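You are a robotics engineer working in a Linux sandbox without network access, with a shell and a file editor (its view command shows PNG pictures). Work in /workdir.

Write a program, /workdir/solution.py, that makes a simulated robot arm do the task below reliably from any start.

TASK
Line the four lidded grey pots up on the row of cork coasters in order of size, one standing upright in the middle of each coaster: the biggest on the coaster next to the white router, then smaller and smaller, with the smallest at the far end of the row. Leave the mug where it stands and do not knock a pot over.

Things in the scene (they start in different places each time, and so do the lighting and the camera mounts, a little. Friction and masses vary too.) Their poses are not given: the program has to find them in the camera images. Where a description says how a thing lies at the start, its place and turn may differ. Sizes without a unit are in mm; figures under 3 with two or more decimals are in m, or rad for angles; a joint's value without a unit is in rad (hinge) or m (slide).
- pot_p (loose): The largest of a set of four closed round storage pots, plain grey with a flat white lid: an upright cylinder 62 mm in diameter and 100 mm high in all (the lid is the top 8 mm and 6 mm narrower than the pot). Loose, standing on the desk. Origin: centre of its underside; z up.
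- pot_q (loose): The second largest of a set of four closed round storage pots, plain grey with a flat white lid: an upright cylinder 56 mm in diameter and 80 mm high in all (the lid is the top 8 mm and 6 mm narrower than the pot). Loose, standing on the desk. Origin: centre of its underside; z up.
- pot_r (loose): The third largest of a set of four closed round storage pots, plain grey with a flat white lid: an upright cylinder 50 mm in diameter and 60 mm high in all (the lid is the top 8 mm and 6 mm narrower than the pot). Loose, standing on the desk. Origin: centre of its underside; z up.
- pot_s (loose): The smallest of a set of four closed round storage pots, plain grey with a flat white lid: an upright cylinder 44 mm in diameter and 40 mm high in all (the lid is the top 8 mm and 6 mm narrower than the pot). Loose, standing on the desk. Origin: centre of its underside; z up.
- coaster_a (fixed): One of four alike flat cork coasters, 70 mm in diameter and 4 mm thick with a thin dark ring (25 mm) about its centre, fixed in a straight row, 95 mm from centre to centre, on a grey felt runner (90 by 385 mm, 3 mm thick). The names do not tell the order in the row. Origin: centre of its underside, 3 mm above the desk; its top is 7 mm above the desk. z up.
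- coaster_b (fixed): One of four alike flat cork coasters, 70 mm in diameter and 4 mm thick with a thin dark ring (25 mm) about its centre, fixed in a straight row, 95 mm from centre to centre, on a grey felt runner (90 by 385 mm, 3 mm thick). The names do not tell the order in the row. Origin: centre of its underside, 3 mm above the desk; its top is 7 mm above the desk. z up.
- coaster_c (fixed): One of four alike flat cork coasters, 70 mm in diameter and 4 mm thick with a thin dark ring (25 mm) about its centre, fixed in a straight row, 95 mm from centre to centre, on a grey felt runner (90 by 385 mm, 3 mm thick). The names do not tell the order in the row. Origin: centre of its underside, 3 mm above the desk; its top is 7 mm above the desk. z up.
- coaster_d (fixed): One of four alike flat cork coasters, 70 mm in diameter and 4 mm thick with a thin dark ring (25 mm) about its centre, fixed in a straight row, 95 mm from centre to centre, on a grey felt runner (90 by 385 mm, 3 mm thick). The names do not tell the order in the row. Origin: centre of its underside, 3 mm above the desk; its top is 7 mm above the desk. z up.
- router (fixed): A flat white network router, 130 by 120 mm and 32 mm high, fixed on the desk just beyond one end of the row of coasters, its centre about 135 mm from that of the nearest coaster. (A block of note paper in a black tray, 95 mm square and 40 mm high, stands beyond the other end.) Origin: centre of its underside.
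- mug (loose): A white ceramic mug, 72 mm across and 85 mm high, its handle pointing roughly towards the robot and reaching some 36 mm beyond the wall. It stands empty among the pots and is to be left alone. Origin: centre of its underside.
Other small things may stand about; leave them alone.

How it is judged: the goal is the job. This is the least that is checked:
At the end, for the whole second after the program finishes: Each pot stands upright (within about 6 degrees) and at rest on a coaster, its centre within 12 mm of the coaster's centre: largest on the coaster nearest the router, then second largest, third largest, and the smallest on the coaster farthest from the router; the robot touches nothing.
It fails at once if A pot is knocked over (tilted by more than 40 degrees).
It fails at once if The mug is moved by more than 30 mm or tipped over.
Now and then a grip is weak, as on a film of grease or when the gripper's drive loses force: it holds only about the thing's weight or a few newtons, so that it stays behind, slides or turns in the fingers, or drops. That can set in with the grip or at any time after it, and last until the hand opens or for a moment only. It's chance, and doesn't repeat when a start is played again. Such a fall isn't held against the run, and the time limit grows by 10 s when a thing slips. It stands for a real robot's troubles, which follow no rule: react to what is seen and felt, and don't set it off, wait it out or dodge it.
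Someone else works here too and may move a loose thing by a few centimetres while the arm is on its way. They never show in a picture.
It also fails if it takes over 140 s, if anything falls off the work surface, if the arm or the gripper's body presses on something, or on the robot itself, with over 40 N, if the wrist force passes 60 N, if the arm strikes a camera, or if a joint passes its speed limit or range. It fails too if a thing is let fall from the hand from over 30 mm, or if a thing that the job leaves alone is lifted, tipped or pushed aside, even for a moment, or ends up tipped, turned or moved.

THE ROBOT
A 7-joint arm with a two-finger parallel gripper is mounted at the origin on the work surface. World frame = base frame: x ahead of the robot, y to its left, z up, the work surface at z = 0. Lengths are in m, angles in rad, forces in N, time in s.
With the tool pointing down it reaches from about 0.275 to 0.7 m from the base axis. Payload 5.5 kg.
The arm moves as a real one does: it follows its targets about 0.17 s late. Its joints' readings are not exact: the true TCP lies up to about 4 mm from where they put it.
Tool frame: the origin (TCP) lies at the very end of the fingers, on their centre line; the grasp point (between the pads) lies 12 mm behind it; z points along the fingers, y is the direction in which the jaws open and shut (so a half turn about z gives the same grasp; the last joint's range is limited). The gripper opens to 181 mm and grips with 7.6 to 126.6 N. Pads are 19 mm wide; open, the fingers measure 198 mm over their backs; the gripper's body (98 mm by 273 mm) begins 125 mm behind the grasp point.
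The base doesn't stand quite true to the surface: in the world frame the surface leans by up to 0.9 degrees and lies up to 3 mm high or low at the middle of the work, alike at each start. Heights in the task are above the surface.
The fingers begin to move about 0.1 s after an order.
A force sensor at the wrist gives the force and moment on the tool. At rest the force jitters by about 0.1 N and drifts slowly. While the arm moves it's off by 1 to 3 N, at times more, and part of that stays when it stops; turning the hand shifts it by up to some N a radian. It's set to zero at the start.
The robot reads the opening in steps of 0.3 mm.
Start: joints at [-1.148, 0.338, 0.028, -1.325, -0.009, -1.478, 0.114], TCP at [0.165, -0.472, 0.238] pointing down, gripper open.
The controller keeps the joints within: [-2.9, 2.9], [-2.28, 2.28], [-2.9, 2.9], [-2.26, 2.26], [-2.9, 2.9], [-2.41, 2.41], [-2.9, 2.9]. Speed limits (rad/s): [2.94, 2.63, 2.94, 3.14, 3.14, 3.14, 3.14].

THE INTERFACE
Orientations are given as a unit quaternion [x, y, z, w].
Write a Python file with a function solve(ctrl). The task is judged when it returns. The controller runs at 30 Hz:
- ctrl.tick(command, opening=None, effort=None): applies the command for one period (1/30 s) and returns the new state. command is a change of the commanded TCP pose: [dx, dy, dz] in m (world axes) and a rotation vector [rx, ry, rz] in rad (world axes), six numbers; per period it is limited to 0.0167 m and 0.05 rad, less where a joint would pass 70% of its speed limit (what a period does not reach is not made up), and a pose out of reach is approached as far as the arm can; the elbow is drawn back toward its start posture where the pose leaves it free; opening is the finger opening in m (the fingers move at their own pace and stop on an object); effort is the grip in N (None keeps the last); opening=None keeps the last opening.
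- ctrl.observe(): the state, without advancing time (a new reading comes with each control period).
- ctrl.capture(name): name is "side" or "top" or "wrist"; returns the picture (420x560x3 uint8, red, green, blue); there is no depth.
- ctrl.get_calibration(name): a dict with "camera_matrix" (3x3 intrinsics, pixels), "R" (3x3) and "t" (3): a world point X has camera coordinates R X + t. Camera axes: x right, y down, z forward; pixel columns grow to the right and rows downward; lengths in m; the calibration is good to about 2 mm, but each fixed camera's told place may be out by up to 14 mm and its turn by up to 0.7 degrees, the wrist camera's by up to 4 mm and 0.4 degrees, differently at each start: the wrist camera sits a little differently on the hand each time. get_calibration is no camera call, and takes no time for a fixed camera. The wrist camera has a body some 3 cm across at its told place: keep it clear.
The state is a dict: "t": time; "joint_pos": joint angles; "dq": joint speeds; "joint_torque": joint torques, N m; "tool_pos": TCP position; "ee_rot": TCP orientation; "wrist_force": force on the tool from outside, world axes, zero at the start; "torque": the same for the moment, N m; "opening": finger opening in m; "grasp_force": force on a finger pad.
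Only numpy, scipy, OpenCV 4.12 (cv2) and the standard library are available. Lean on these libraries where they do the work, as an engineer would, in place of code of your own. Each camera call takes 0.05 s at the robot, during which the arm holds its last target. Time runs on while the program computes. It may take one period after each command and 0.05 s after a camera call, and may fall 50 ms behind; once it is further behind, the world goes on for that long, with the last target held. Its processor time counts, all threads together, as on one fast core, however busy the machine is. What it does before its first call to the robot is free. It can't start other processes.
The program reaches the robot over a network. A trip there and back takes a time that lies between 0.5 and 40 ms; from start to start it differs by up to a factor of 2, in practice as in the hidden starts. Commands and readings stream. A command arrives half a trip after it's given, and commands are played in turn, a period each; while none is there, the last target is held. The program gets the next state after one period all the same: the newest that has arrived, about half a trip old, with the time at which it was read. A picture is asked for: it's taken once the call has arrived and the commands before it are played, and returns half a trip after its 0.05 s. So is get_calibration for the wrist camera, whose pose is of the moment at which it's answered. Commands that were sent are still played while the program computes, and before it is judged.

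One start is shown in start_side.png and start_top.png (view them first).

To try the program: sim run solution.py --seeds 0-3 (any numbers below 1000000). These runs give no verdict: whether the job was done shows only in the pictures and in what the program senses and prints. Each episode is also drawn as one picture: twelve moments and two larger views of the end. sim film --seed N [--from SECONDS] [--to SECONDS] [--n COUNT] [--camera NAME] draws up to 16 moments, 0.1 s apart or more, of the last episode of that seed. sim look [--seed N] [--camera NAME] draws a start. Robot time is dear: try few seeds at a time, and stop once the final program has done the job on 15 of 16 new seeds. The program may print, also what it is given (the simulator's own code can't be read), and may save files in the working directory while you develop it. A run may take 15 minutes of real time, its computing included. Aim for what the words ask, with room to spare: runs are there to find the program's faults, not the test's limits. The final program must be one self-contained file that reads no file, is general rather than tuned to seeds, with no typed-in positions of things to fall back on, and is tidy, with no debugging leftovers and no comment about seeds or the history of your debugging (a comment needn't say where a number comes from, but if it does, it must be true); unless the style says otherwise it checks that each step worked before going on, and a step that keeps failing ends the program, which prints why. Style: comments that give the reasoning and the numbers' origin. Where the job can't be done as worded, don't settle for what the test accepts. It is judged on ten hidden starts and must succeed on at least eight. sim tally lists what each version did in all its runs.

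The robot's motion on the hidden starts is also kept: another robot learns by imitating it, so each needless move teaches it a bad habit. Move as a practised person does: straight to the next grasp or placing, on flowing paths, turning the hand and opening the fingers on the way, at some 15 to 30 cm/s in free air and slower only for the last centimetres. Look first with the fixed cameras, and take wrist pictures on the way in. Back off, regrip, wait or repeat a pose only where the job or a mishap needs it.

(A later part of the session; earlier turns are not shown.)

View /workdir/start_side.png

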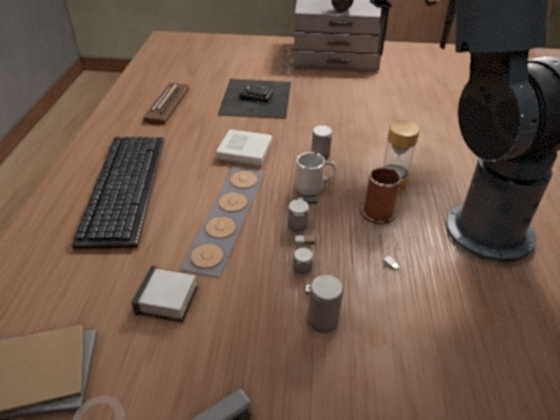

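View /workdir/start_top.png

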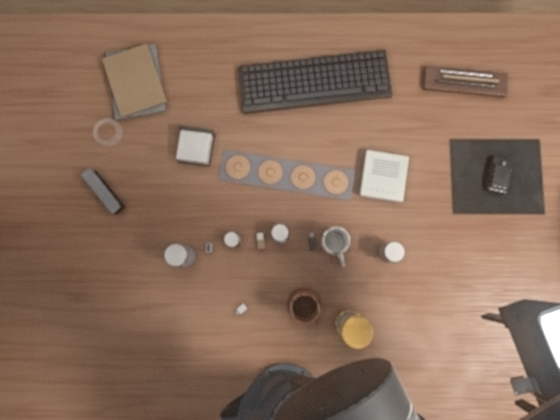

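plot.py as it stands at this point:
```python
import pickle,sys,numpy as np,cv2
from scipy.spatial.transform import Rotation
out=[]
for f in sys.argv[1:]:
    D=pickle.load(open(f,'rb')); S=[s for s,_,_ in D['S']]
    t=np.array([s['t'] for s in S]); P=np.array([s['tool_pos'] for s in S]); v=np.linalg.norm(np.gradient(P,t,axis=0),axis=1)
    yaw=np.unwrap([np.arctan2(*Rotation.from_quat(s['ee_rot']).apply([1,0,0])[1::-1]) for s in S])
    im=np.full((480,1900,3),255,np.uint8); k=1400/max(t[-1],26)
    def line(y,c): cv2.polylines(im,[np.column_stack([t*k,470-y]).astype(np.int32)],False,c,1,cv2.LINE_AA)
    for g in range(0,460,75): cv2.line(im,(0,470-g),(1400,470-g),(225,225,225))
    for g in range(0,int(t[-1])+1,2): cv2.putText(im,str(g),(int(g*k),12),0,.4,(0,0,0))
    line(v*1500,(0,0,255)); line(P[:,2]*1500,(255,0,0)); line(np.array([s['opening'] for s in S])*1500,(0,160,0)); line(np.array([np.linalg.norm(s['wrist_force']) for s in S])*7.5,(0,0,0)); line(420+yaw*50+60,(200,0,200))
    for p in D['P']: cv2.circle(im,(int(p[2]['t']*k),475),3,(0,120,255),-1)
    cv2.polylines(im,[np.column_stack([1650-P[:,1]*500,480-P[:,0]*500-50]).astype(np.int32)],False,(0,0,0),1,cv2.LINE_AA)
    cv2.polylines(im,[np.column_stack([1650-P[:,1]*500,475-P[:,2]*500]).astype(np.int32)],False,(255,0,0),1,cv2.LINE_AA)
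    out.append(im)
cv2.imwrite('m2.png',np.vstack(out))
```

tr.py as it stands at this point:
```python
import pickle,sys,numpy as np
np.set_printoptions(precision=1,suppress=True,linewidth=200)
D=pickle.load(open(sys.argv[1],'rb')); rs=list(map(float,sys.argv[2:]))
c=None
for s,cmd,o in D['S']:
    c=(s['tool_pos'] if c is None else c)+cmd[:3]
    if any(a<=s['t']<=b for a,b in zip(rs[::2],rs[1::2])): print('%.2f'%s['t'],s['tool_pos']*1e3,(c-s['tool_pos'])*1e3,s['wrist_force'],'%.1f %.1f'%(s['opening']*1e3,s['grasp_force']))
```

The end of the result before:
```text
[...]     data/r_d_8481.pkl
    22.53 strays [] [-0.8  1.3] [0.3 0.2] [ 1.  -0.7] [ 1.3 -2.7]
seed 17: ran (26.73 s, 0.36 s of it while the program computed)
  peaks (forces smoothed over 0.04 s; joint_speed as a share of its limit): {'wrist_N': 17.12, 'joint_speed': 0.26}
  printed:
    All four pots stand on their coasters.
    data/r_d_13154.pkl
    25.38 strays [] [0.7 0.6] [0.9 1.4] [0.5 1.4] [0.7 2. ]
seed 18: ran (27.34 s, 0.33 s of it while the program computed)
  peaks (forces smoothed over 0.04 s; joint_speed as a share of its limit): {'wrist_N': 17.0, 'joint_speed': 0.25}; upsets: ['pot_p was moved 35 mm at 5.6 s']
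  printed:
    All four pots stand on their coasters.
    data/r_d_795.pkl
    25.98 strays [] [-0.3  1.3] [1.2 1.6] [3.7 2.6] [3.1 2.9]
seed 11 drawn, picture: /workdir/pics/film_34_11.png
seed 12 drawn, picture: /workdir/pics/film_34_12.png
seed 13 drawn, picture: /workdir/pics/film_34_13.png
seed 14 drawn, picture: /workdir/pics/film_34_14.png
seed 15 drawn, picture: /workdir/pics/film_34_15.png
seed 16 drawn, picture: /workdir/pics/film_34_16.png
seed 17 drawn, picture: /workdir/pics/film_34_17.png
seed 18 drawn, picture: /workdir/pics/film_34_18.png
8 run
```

```bash
cd /workdir; cat > st.py <<'E'
import pickle,glob,re,sys,numpy as np
names=['largest','second','third','smallest']
for f in sorted(glob.glob(sys.argv[1])):
    D=pickle.load(open(f,'rb')); ev=D['ev']; o=[]
    for i,e in enumerate(ev):
        if 'let_go' in e:
            r=[x for x in ev[i:] if 'refresh' in x][0]; a=[np.array(x.split(),float) for x in re.findall(r'\[(.*?)\]',r)]
            k=names.index(e.split()[2]); c=a[1][:2]+95*(k-1.5)*np.array([np.cos(a[1][2]/1e3),np.sin(a[1][2]/1e3)])
            o.append('%s %.1f'%(names[k][:2],np.linalg.norm(a[0]-c)))
    print(f,o,len(D['P']),'pics')
E
python3 st.py 'data/r_[cd]*'; python3 - <<'E'
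import pickle,numpy as np,re
for f,t in (('b_19286',8.1),('c_37529',2.0),('c_11612',13.8),('d_10505',12.5),('d_8481',16.6),('d_795',5.6)):
    D=pickle.load(open(f'data/r_{f}.pkl','rb'))
    s=min((s for s,_,_ in D['S']),key=lambda s:abs(s['t']-t))
    i=[k for k,e in enumerate(D['ev']) if 'grip largest' in e][0]
    r=[e for e in D['ev'][:i] if 'refresh' in e][-1]; xy=np.array(re.findall(r'\[(.*?)\]',r)[0].split(),float)
    print(f,t,'dist %.0f'%np.linalg.norm(s['tool_pos'][:2]*1e3-xy),'z %.0f'%(s['tool_pos'][2]*1e3),[e for e in D['ev'] if float(e.split()[0])<t and '  ' not in e][-1],'|',D['ev'][i])
D=pickle.load(open('data/r_d_10505.pkl','rb')); print(*[e for e in D['ev'] if 13<float(e.split()[0])<19],sep='\n')
E
python3 plot.py data/r_d_10505.pkl data/r_d_795.pkl data/r_d_5007.pkl
```

View /workdir/m2.png

View /workdir/pics/film_34_15.png

```text
data/r_c_11612.pkl ['th 3.6', 'sm 4.7', 'se 5.1', 'la 1.5'] 27 pics
data/r_c_1168.pkl ['th 0.6'] 12 pics
data/r_c_27204.pkl ['th 1.3', 'sm 3.1', 'se 0.6', 'la 0.6'] 27 pics
data/r_c_27406.pkl ['la 1.6', 'se 1.5', 'th 1.4', 'sm 1.6'] 24 pics
data/r_c_3404.pkl ['la 1.0', 'sm 3.4', 'th 0.3', 'se 2.6'] 26 pics
data/r_c_37529.pkl ['la 0.7', 'th 1.0', 'se 6.1', 'sm 0.8'] 24 pics
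data/r_c_6114.pkl [] 6 pics
data/r_c_8319.pkl ['se 1.3', 'la 1.0', 'th 1.3', 'sm 1.6'] 30 pics
data/r_d_10505.pkl ['se 1.2', 'sm 2.6', 'th 253.1', 'th 1.2', 'la 0.4'] 30 pics
data/r_d_13154.pkl ['th 0.3', 'sm 0.4', 'se 0.9', 'la 0.9'] 27 pics
data/r_d_16949.pkl ['sm 1.8', 'la 1.5', 'se 1.2', 'th 1.1'] 26 pics
data/r_d_5007.pkl ['la 1.5', 'th 7.7', 'sm 6.5', 'se 3.1'] 24 pics
data/r_d_6363.pkl ['se 1.7', 'la 2.0', 'sm 2.1', 'th 2.3'] 27 pics
data/r_d_795.pkl ['sm 1.3', 'se 1.1', 'th 2.6', 'la 1.3'] 27 pics
data/r_d_8481.pkl ['sm 3.2', 'th 1.5', 'se 1.0', 'la 1.6'] 26 pics
data/r_d_9339.pkl ['se 0.9', 'la 2.3', 'sm 2.2', 'th 3.3'] 26 pics
b_19286 8.1 dist 145 z 127 7.76 line_up second pot | 19.27 grip largest pot
c_37529 2.0 dist 110 z 169 0.40 approach largest pot | 2.74 grip largest pot
c_11612 13.8 dist 149 z 117 11.97 approach second pot | 19.22 grip largest pot
d_10505 12.5 dist 282 z 88 11.46 approach third pot | 21.71 grip largest pot
d_8481 16.6 dist 245 z 122 15.58 approach largest pot | 17.91 grip largest pot
d_795 5.6 dist 250 z 44 5.45 land | 20.60 grip largest pot
13.22    level [420.2 222.6  -6.6] [  0.9 -10.3  -2.6]
13.22    refresh True [420.4 222.1] row [ 637.5   53.7 1454.4] True mug [ 444.4 -113. ] 01111
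13.22 grip third pot
14.01 carry
14.01    goal [  643.    100.9    39.3 -1396.3] slide 0.0 off 0.0
14.24 rescue
14.63    refresh False [419.3 220.4] row [ 637.5   53.7 1454.4] True mug [ 444.4 -113. ] 01111
14.63    goal [  420.    224.5    30.9 -1396.9] slide 0.0 off 2.4
14.63 land
15.70 let_go third pot
15.95    level [421.  223.4  -7.2] [  2.2 -11.6  -3.5]
15.95    refresh True [421.2 222.8] row [ 637.5   53.7 1454.4] True mug [ 444.4 -113. ] 01111
15.95 grip third pot
16.30 carry
16.30    goal [  643.    100.9    37.6 -1396.3] slide 0.0 off 0.0
16.82    refresh False [417.4 221.8] row [ 637.5   53.7 1454.4] True mug [ 444.4 -113. ] 01111
16.82    goal [  642.9   101.7    37.6 -1396.3] slide 0.0 off 0.7
17.93    refresh False [622.2 112.9] row [ 638.6   52.2 1452.6] True mug [ 444.4 -113. ] 01111
17.93    goal [  644.    100.3    37.6 -1396.3] slide 0.0 off 0.9
17.93 land
18.80 let_go third pot
```

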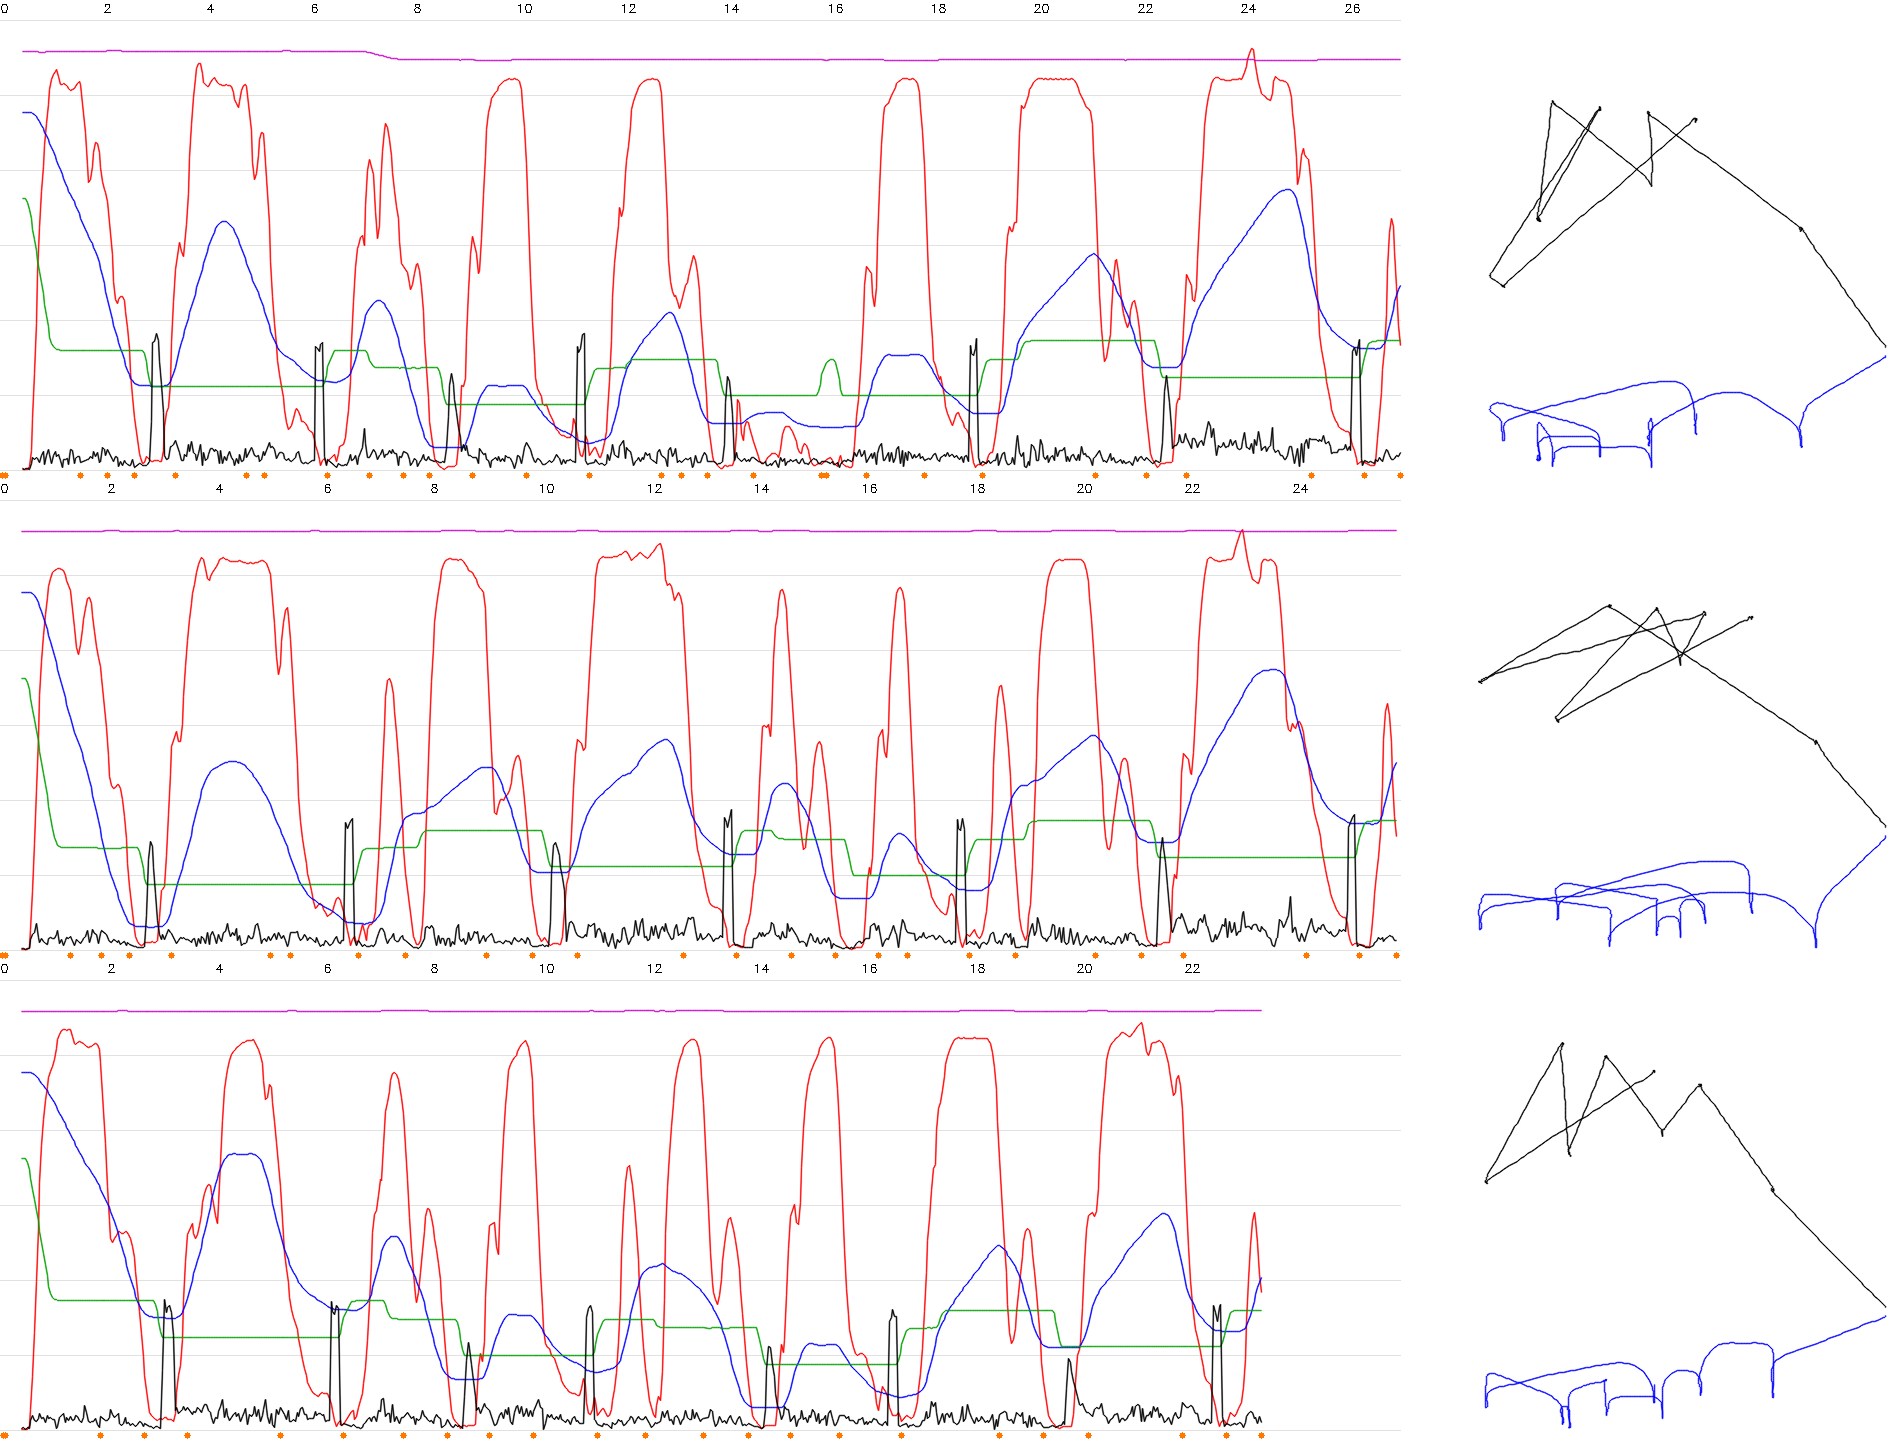

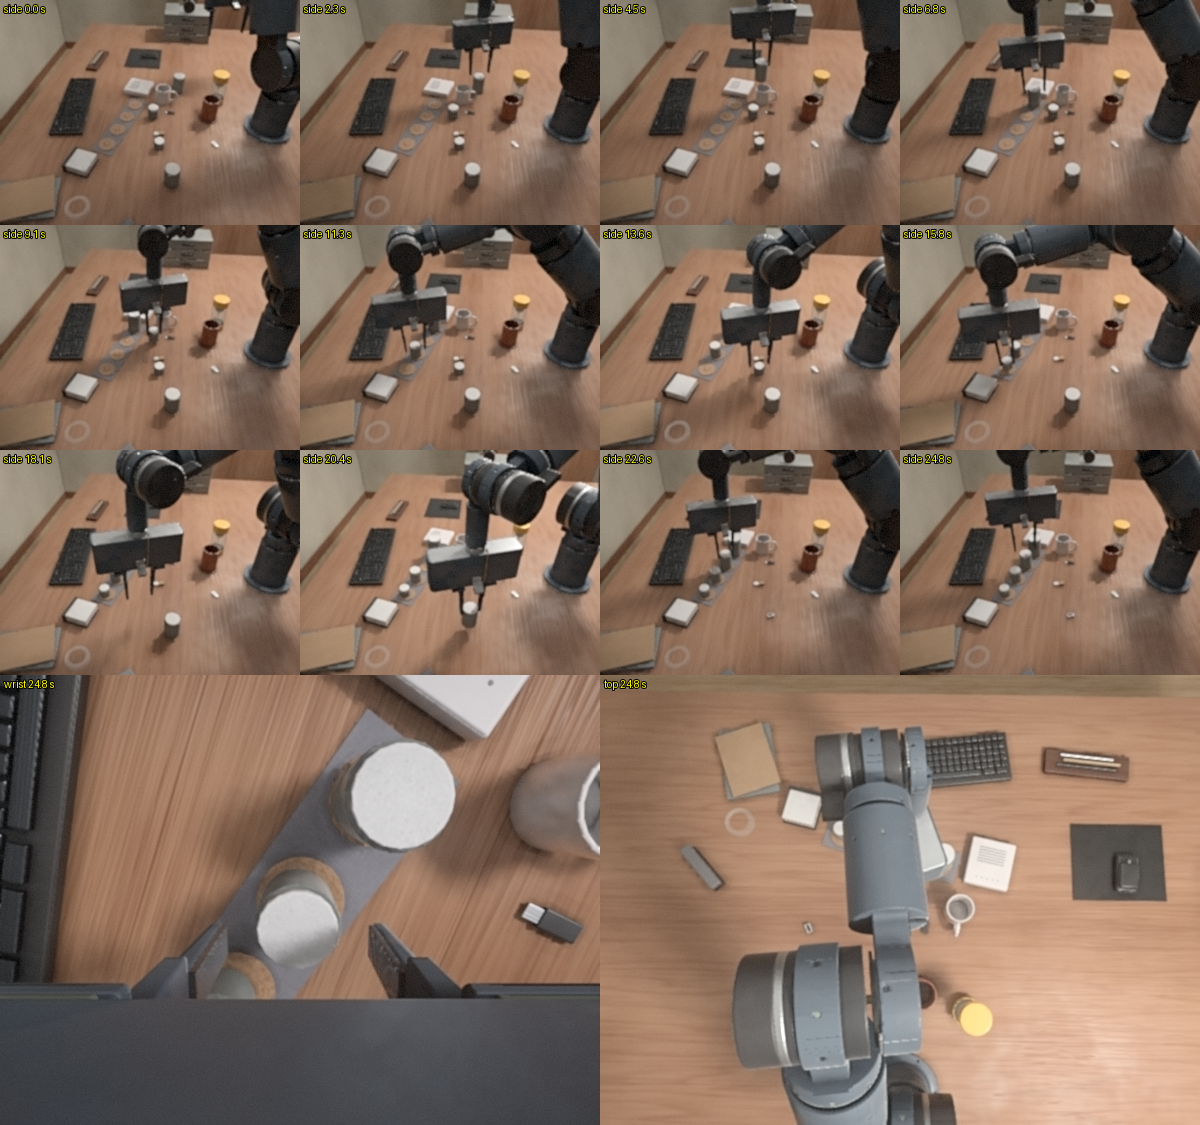

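```bash
cd /workdir; python3 tr.py data/r_d_5007.pkl 9.7 12.6; python3 - <<'E'
import pickle,numpy as np,re
D=pickle.load(open('data/r_d_5007.pkl','rb')); print(*[e for e in D['ev'] if 9<float(e.split()[0])<18],sep='\n')
D=pickle.load(open('data/r_c_37529.pkl','rb')); print(*[e for e in D['ev'] if 0<float(e.split()[0])<4.5],sep='\n')
D=pickle.load(open('data/r_d_8481.pkl','rb')); print(*[e for e in D['ev'] if 15.5<float(e.split()[0])<19.5],sep='\n')
E
```

```text
9.72 [603.1  37.9  76.3] [32.6 26.4 -5.5] [-0.1 -1.1 -1.4] 49.6 20.0
9.75 [610.   43.   76.4] [32.  26.  -5.8] [-0.4 -1.7 -1.5] 49.6 20.0
9.78 [617.   48.1  76.5] [30.8 25.1 -6.5] [ 0.8 -1.3 -2.5] 49.6 20.0
9.82 [623.9  53.2  76.4] [28.8 23.6 -7.6] [ 1.7 -0.6  0.2] 49.6 20.0
9.85 [630.7  58.2  76.2] [25.9 21.5 -9. ] [ 2.3  1.2 -0.1] 49.6 20.0
9.88 [637.1  63.1  75.7] [ 22.4  18.7 -10.6] [ 1.8  0.2 -0.3] 49.6 20.0
9.92 [643.   67.6  74.9] [ 18.3  15.5 -12.2] [1.1 2.1 0.5] 49.6 20.0
10.00 [654.   76.8  70.7] [  8.4   7.1 -10.7] [ 3.   2.5 -1.3] 49.6 20.0
10.03 [656.5  79.2  68.8] [  6.4   5.1 -11.3] [ 2.4  1.1 -1.2] 49.6 20.0
10.07 [658.4  80.8  66.9] [  4.8   3.7 -11.8] [ 2.1  1.6 -1.1] 49.6 20.0
10.10 [659.8  81.6  65. ] [  3.6   3.  -11.9] [0.1 0.  0. ] 49.6 20.0
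10.13 [660.6  82.   63.2] [  2.9   2.8 -11.5] [ 0.5 -0.3 -0.7] 49.6 20.0
10.17 [660.7  82.2  61.3] [  2.9   2.9 -10.9] [ 0.2 -1.4 -1.5] 49.6 20.0
10.20 [660.4  82.2  59.5] [  3.4   3.1 -10. ] [-0.1  0.2 -1.6] 49.6 20.0
10.23 [660.1  82.2  57.8] [ 4.   3.3 -9. ] [-1.6 -1.  -0.9] 49.9 8.0
10.27 [660.3  82.5  56.2] [ 3.8  3.2 -8.2] [-1.2 -0.6 -1. ] 49.9 8.0
10.30 [661.   82.8  54.8] [ 3.3  3.  -7.4] [-0.9 -0.  -1. ] 49.9 8.0
10.33 [661.6  83.3  53.4] [ 2.7  2.6 -6.8] [-0.3 -0.3 -1.8] 49.9 8.0
10.37 [662.1  83.7  52.2] [ 2.2  2.2 -6.3] [-0.2  0.2 -1.4] 49.9 8.0
10.40 [662.6  84.   51.1] [ 1.8  1.8 -5.9] [-1.   0.4 -1.7] 49.9 8.0
10.43 [663.   84.4  50.1] [ 1.3  1.5 -5.6] [-0.1  0.4 -1.3] 49.9 8.0
10.47 [663.5  84.7  49.2] [ 0.9  1.2 -5.5] [ 0.1  0.1 -1.2] 49.9 8.0
10.50 [663.9  85.   48.4] [ 0.4  0.9 -5.4] [-0.2  0.1 -1. ] 49.9 8.0
10.53 [664.4  85.2  47.6] [-0.1  0.6 -5.4] [-0.7  0.1 -1.2] 49.9 8.0
10.57 [664.9  85.5  47. ] [-0.6  0.3 -5.5] [-0.   0.5 -1.2] 49.9 8.0
10.60 [665.5  85.8  46.4] [-1.1  0.1 -5.6] [-0.2  0.2 -0.7] 49.9 8.0
10.63 [666.   86.1  45.8] [-1.6 -0.2 -5.8] [-0.3  0.7 -1.3] 49.9 8.0
10.67 [666.5  86.4  45.2] [-2.2 -0.5 -6. ] [-0.2  0.4 -1.7] 49.9 8.0
10.70 [667.   86.7  44.7] [-2.7 -0.8 -6.2] [ 0.3 -0.3 -1.1] 49.9 8.0
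10.73 [667.5  87.   44.2] [-3.2 -1.1 -6.4] [ 0.2  0.2 -1.2] 49.9 8.0
10.77 [668.   87.2  43.6] [-3.6 -1.4 -6.6] [ 0.7 -0.3 -0.5] 49.9 8.0
10.80 [668.   87.4  42.8] [-3.7 -1.6 -6.5] [ 0.   0.2 -0.9] 49.9 8.0
10.83 [667.7  87.6  41.8] [-3.4 -1.7 -6.2] [ 0.3  0.1 -0.8] 49.9 8.0
10.87 [667.2  87.7  40.7] [-2.9 -1.8 -5.8] [0.1 0.7 8.6] 49.9 8.0
10.90 [667.2  87.8  39.9] [ 0.  -0.1  0.8] [ 2.3 -0.5 14.8] 49.9 8.0
10.93 [667.2  87.9  39.5] [ 0.  -0.2  1.2] [ 2.3  0.3 16. ] 49.9 8.0
10.97 [667.1  87.8  39.2] [ 0.1 -0.1  1.5] [ 3.6  3.  15.8] 49.9 8.0
11.00 [667.1  87.7  38.9] [ 0.2 -0.   1.8] [ 3.1  2.7 15.1] 49.9 8.0
11.03 [666.6  87.5  38.5] [0.7 0.1 2.2] [-0.  1. -1.] 52.2 0.0
11.07 [665.8  87.2  38.3] [1.4 0.4 2.4] [-1.   0.4 -0.5] 57.3 0.0
11.10 [665.5  87.   38.4] [1.8 0.7 2.4] [-0.7  0.1  0.2] 63.4 0.0
11.18 [666.   86.7  39.1] [1.2 1.  1.7] [-0.2  0.1  0.4] 72.0 0.0
11.22 [666.4  86.6  39.5] [0.8 1.  1.5] [-0.3  0.4  0.7] 73.0 0.0
11.25 [666.7  86.6  39.8] [0.6 1.  1.8] [-0.   0.4  0.6] 73.6 0.0
11.28 [666.8  86.6  40.1] [0.4 1.1 2.7] [0.1 0.1 0.7] 73.9 0.0
11.32 [666.8  86.6  40.4] [0.4 1.1 4.4] [ 0.1 -0.3  0.4] 73.9 0.0
11.35 [666.7  86.5  40.8] [0.6 1.2 6.9] [-0.  -0.2 -0.1] 73.9 0.0
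11.38 [666.4  86.3  41.2] [ 0.8  1.4 10.1] [ 0.4 -0.9 -0.5] 73.9 0.0
11.42 [666.   86.2  41.9] [ 1.2  1.5 14. ] [ 0.5 -0.5 -0.1] 73.9 0.0
11.45 [665.5  86.2  42.8] [ 1.8  1.4 18.1] [ 0.1 -0.8 -0.3] 73.9 0.0
11.48 [664.9  86.4  44.2] [ 2.3  1.2 22.1] [-0.4 -0.4 -1.3] 73.9 0.0
11.52 [664.5  86.7  46.5] [ 2.7  0.9 25.4] [ 0.2 -0.4 -1.1] 73.9 0.0
11.55 [664.4  87.1  49.9] [ 2.9  0.5 27.7] [ 0.3  1.2 -0.2] 73.9 0.0
11.58 [664.5  87.6  54.2] [ 2.7  0.1 29. ] [ 0.3 -0.2  0.5] 73.9 0.0
11.62 [664.9  88.   59.5] [ 2.4 -0.3 29.2] [ 0.2  0.1 -0.7] 73.9 0.0
11.65 [665.4  88.5  65.2] [ 1.8 -0.8 28.6] [-1.   0.4  0.2] 73.9 0.0
11.68 [665.9  88.9  71.1] [ 1.3 -1.2 27.3] [ 0.2 -1.   1.1] 73.9 0.0
11.72 [666.3  89.3  76.9] [ 0.9 -1.6 25.3] [-0.3 -1.7  0.6] 73.9 0.0
11.75 [666.6  89.7  82.5] [ 0.6 -2.  22.8] [-0.4 -0.3  1.5] 73.9 0.0
11.78 [666.9  90.   87.7] [ 0.3 -2.4 19.7] [ 0.6 -0.2  0.6] 73.9 0.0
11.82 [667.2  90.4  92.4] [ 0.1 -2.8 16.4] [ 0.4 -0.2  1.4] 73.9 0.0
11.85 [667.4  90.8  96.5] [-0.1 -3.1 13. ] [-1.   0.1  1.4] 73.9 0.0
11.88 [667.5  90.9 100. ] [-0.2 -3.3  9.9] [-0.1 -0.5  1.4] 73.9 0.0
11.92 [667.6  90.9 102.7] [-0.3 -3.2  7.2] [-1.2 -0.1  0.6] 73.9 0.0
11.95 [667.6  90.7 104.8] [-0.3 -3.   5.1] [-0.8  0.1  1.2] 73.9 0.0
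11.98 [667.5  90.3 106.4] [-0.3 -2.6  3.6] [-1.1  0.2  1.3] 73.9 0.0
12.07 [667.1  89.1 108.2] [ 0.1 -1.4  1.7] [-0.7  0.5  0.3] 73.9 0.0
12.10 [667.   88.6 108.5] [-0.1 -0.8  1.4] [-0.1 -0.   0.4] 73.9 0.0
12.13 [666.8  88.2 108.7] [-0.9 -0.1  1.1] [-0.5 -0.2  0.1] 73.9 0.0
12.17 [666.8  88.  108.8] [-2.6  0.8  0.7] [-0.7 -0.6 -0.4] 71.7 0.0
12.20 [666.9  88.  109.2] [-5.5  1.9  0. ] [-0.2 -0.9  0.1] 69.8 0.0
12.23 [667.1  88.  109.9] [-9.7  3.4 -1.2] [1.  0.1 0.2] 68.8 0.0
12.27 [666.8  88.  110.7] [-14.6   5.5  -2.7] [ 0.5 -0.1  1. ] 68.5 0.0
12.30 [666.2  88.1 110.8] [-20.3   7.8  -3.6] [ 1.2 -1.3  1.7] 68.2 0.0
12.33 [664.4  88.9 110.3] [-25.7   9.7  -4. ] [-0.  -1.2  1.1] 68.2 0.0
12.37 [661.1  90.4 109.3] [-30.   11.2  -4.1] [ 2.  -0.6  0.4] 68.2 0.0
12.40 [656.5  92.  108.3] [-33.4  12.7  -4.1] [ 2.  -0.8  1.5] 68.2 0.0
12.43 [651.1  93.8 107.4] [-36.   13.9  -4.1] [ 1.  -0.4  0.6] 68.2 0.0
12.47 [645.   95.8 106.6] [-38.   15.   -4.4] [ 1.1 -0.8  0.2] 68.2 0.0
12.50 [638.4  98.2 106. ] [-39.4  15.8  -4.8] [ 0.3 -0.4 -0.5] 68.2 0.0
12.53 [631.4 100.8 105.5] [-40.4  16.3  -5.4] [ 1.2 -0.9  0.5] 68.2 0.0
12.57 [624.2 103.6 105.1] [-41.2  16.5  -6. ] [ 0.6 -0.6  1.8] 68.2 0.0
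12.60 [616.7 106.6 104.7] [-41.8  16.6  -6.6] [-1.2 -0.1 -1. ] 68.2 0.0
9.15    refresh False [510.4 -25. ] row [ 651.    35.6 1291.1] True mug [ 476.5 -147.2] 10101
9.15    goal [  663.     84.3    40.2 -1221.7] slide 0.0 off 3.3
9.97    refresh False [643.   67.6] row [ 652.4   37.1 1291.7] True mug [ 476.5 -147.2] 10101
9.97    goal [  664.3    85.9    40.2 -1221.7] slide 0.0 off 3.3
9.97 land
10.90 let_go third pot
11.15    refresh False [667.2  87.8] row [ 650.3   35.5 1295.2] True mug [ 476.5 -147.2] 10101
11.15 search third pot
11.15 rise
12.03    level [667.5  86.3   3.5] [-5.  -1.1  0.7]
12.03    refresh True [667.6  86.1] row [ 650.3   35.8 1293.4] True mug [ 476.5 -147.2] 10101
12.03 approach smallest pot
13.12    level [473.  161.9   1.3] [-6.9  2.1  2.4]
13.12    refresh True [472.7 162.4] row [ 646.3   37.4 1292.5] True mug [ 476.5 -147.2] 10111
13.36 grip smallest pot
14.21 carry
14.21    goal [  685.5   174.4    20.4 -1221.7] slide 0.0 off 0.0
14.72    refresh False [470.1 160.4] row [ 646.3   37.4 1292.5] True mug [ 476.5 -147.2] 10111
14.72    goal [  684.8   176.3    20.4 -1221.7] slide 0.0 off 2.0
15.65    refresh False [661.5 176.6] row [ 654.1   35.6 1289.1] True mug [ 476.5 -147.2] 10111
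15.65    goal [  692.9   174.7    20.3 -1221.7] slide 0.0 off 2.4
15.65 land
16.55 let_go smallest pot
16.80    level [695.4 174.6   2. ] [-8.9  0.5  3.1]
16.80    refresh True [695.6 174. ] row [ 650.7   34.7 1295. ] True mug [ 476.5 -147.2] 10111
16.80 approach second pot
0.40 approach largest pot
2.29    level [ 437.9 -144.3   -1.1] [ 0.3  0.7 -0.6]
2.29    refresh True [ 437.9 -144.4] row [ 607.1   44.2 5028.4] True mug [ 411.  -339.5] 10001
2.74    level [ 437.9 -144.3   -1.3] [ 0.4  1.1 -0.8]
2.74    refresh True [ 438.  -144.4] row [ 607.    44.3 5029.4] True mug [ 411.  -339.5] 10001
2.74 grip largest pot
3.49 carry largest pot
3.49    goal [  562.6   179.7    81.4 -1221.7] slide 0.0
4.02    refresh False [ 434.6 -144.6] row [ 607.2   44.5 5031. ] True mug [ 411.  -339.5] 10001
4.02    goal [  562.6   179.6    81.4 -1221.7] slide 0.0
15.58    level [541.8  38.5   3.2] [ -6.1 -11.1   1.3]
15.58    refresh True [542.1  38.2] row [ 555.2   -8.2 5001.1] True mug [395.7 182.6] 01110
15.58 approach largest pot
17.54    level [332.5 310.3  -6.9] [ -4.1 -14.   -0.1]
17.54    refresh True [332.7 310. ] row [ 555.2   -8.2 5001.1] True mug [392.7 185.9] 11111
17.91 grip largest pot
18.73 carry
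18.73    goal [ 514.6  128.4   77.9 -785.4] slide 0.0 off 0.0
19.24    refresh False [330.9 306.1] row [ 555.2   -8.2 5001.1] True mug [393.9 185.1] 11111
19.24    goal [ 513.7  129.4   77.9 -785.4] slide 0.0 off 1.4
```

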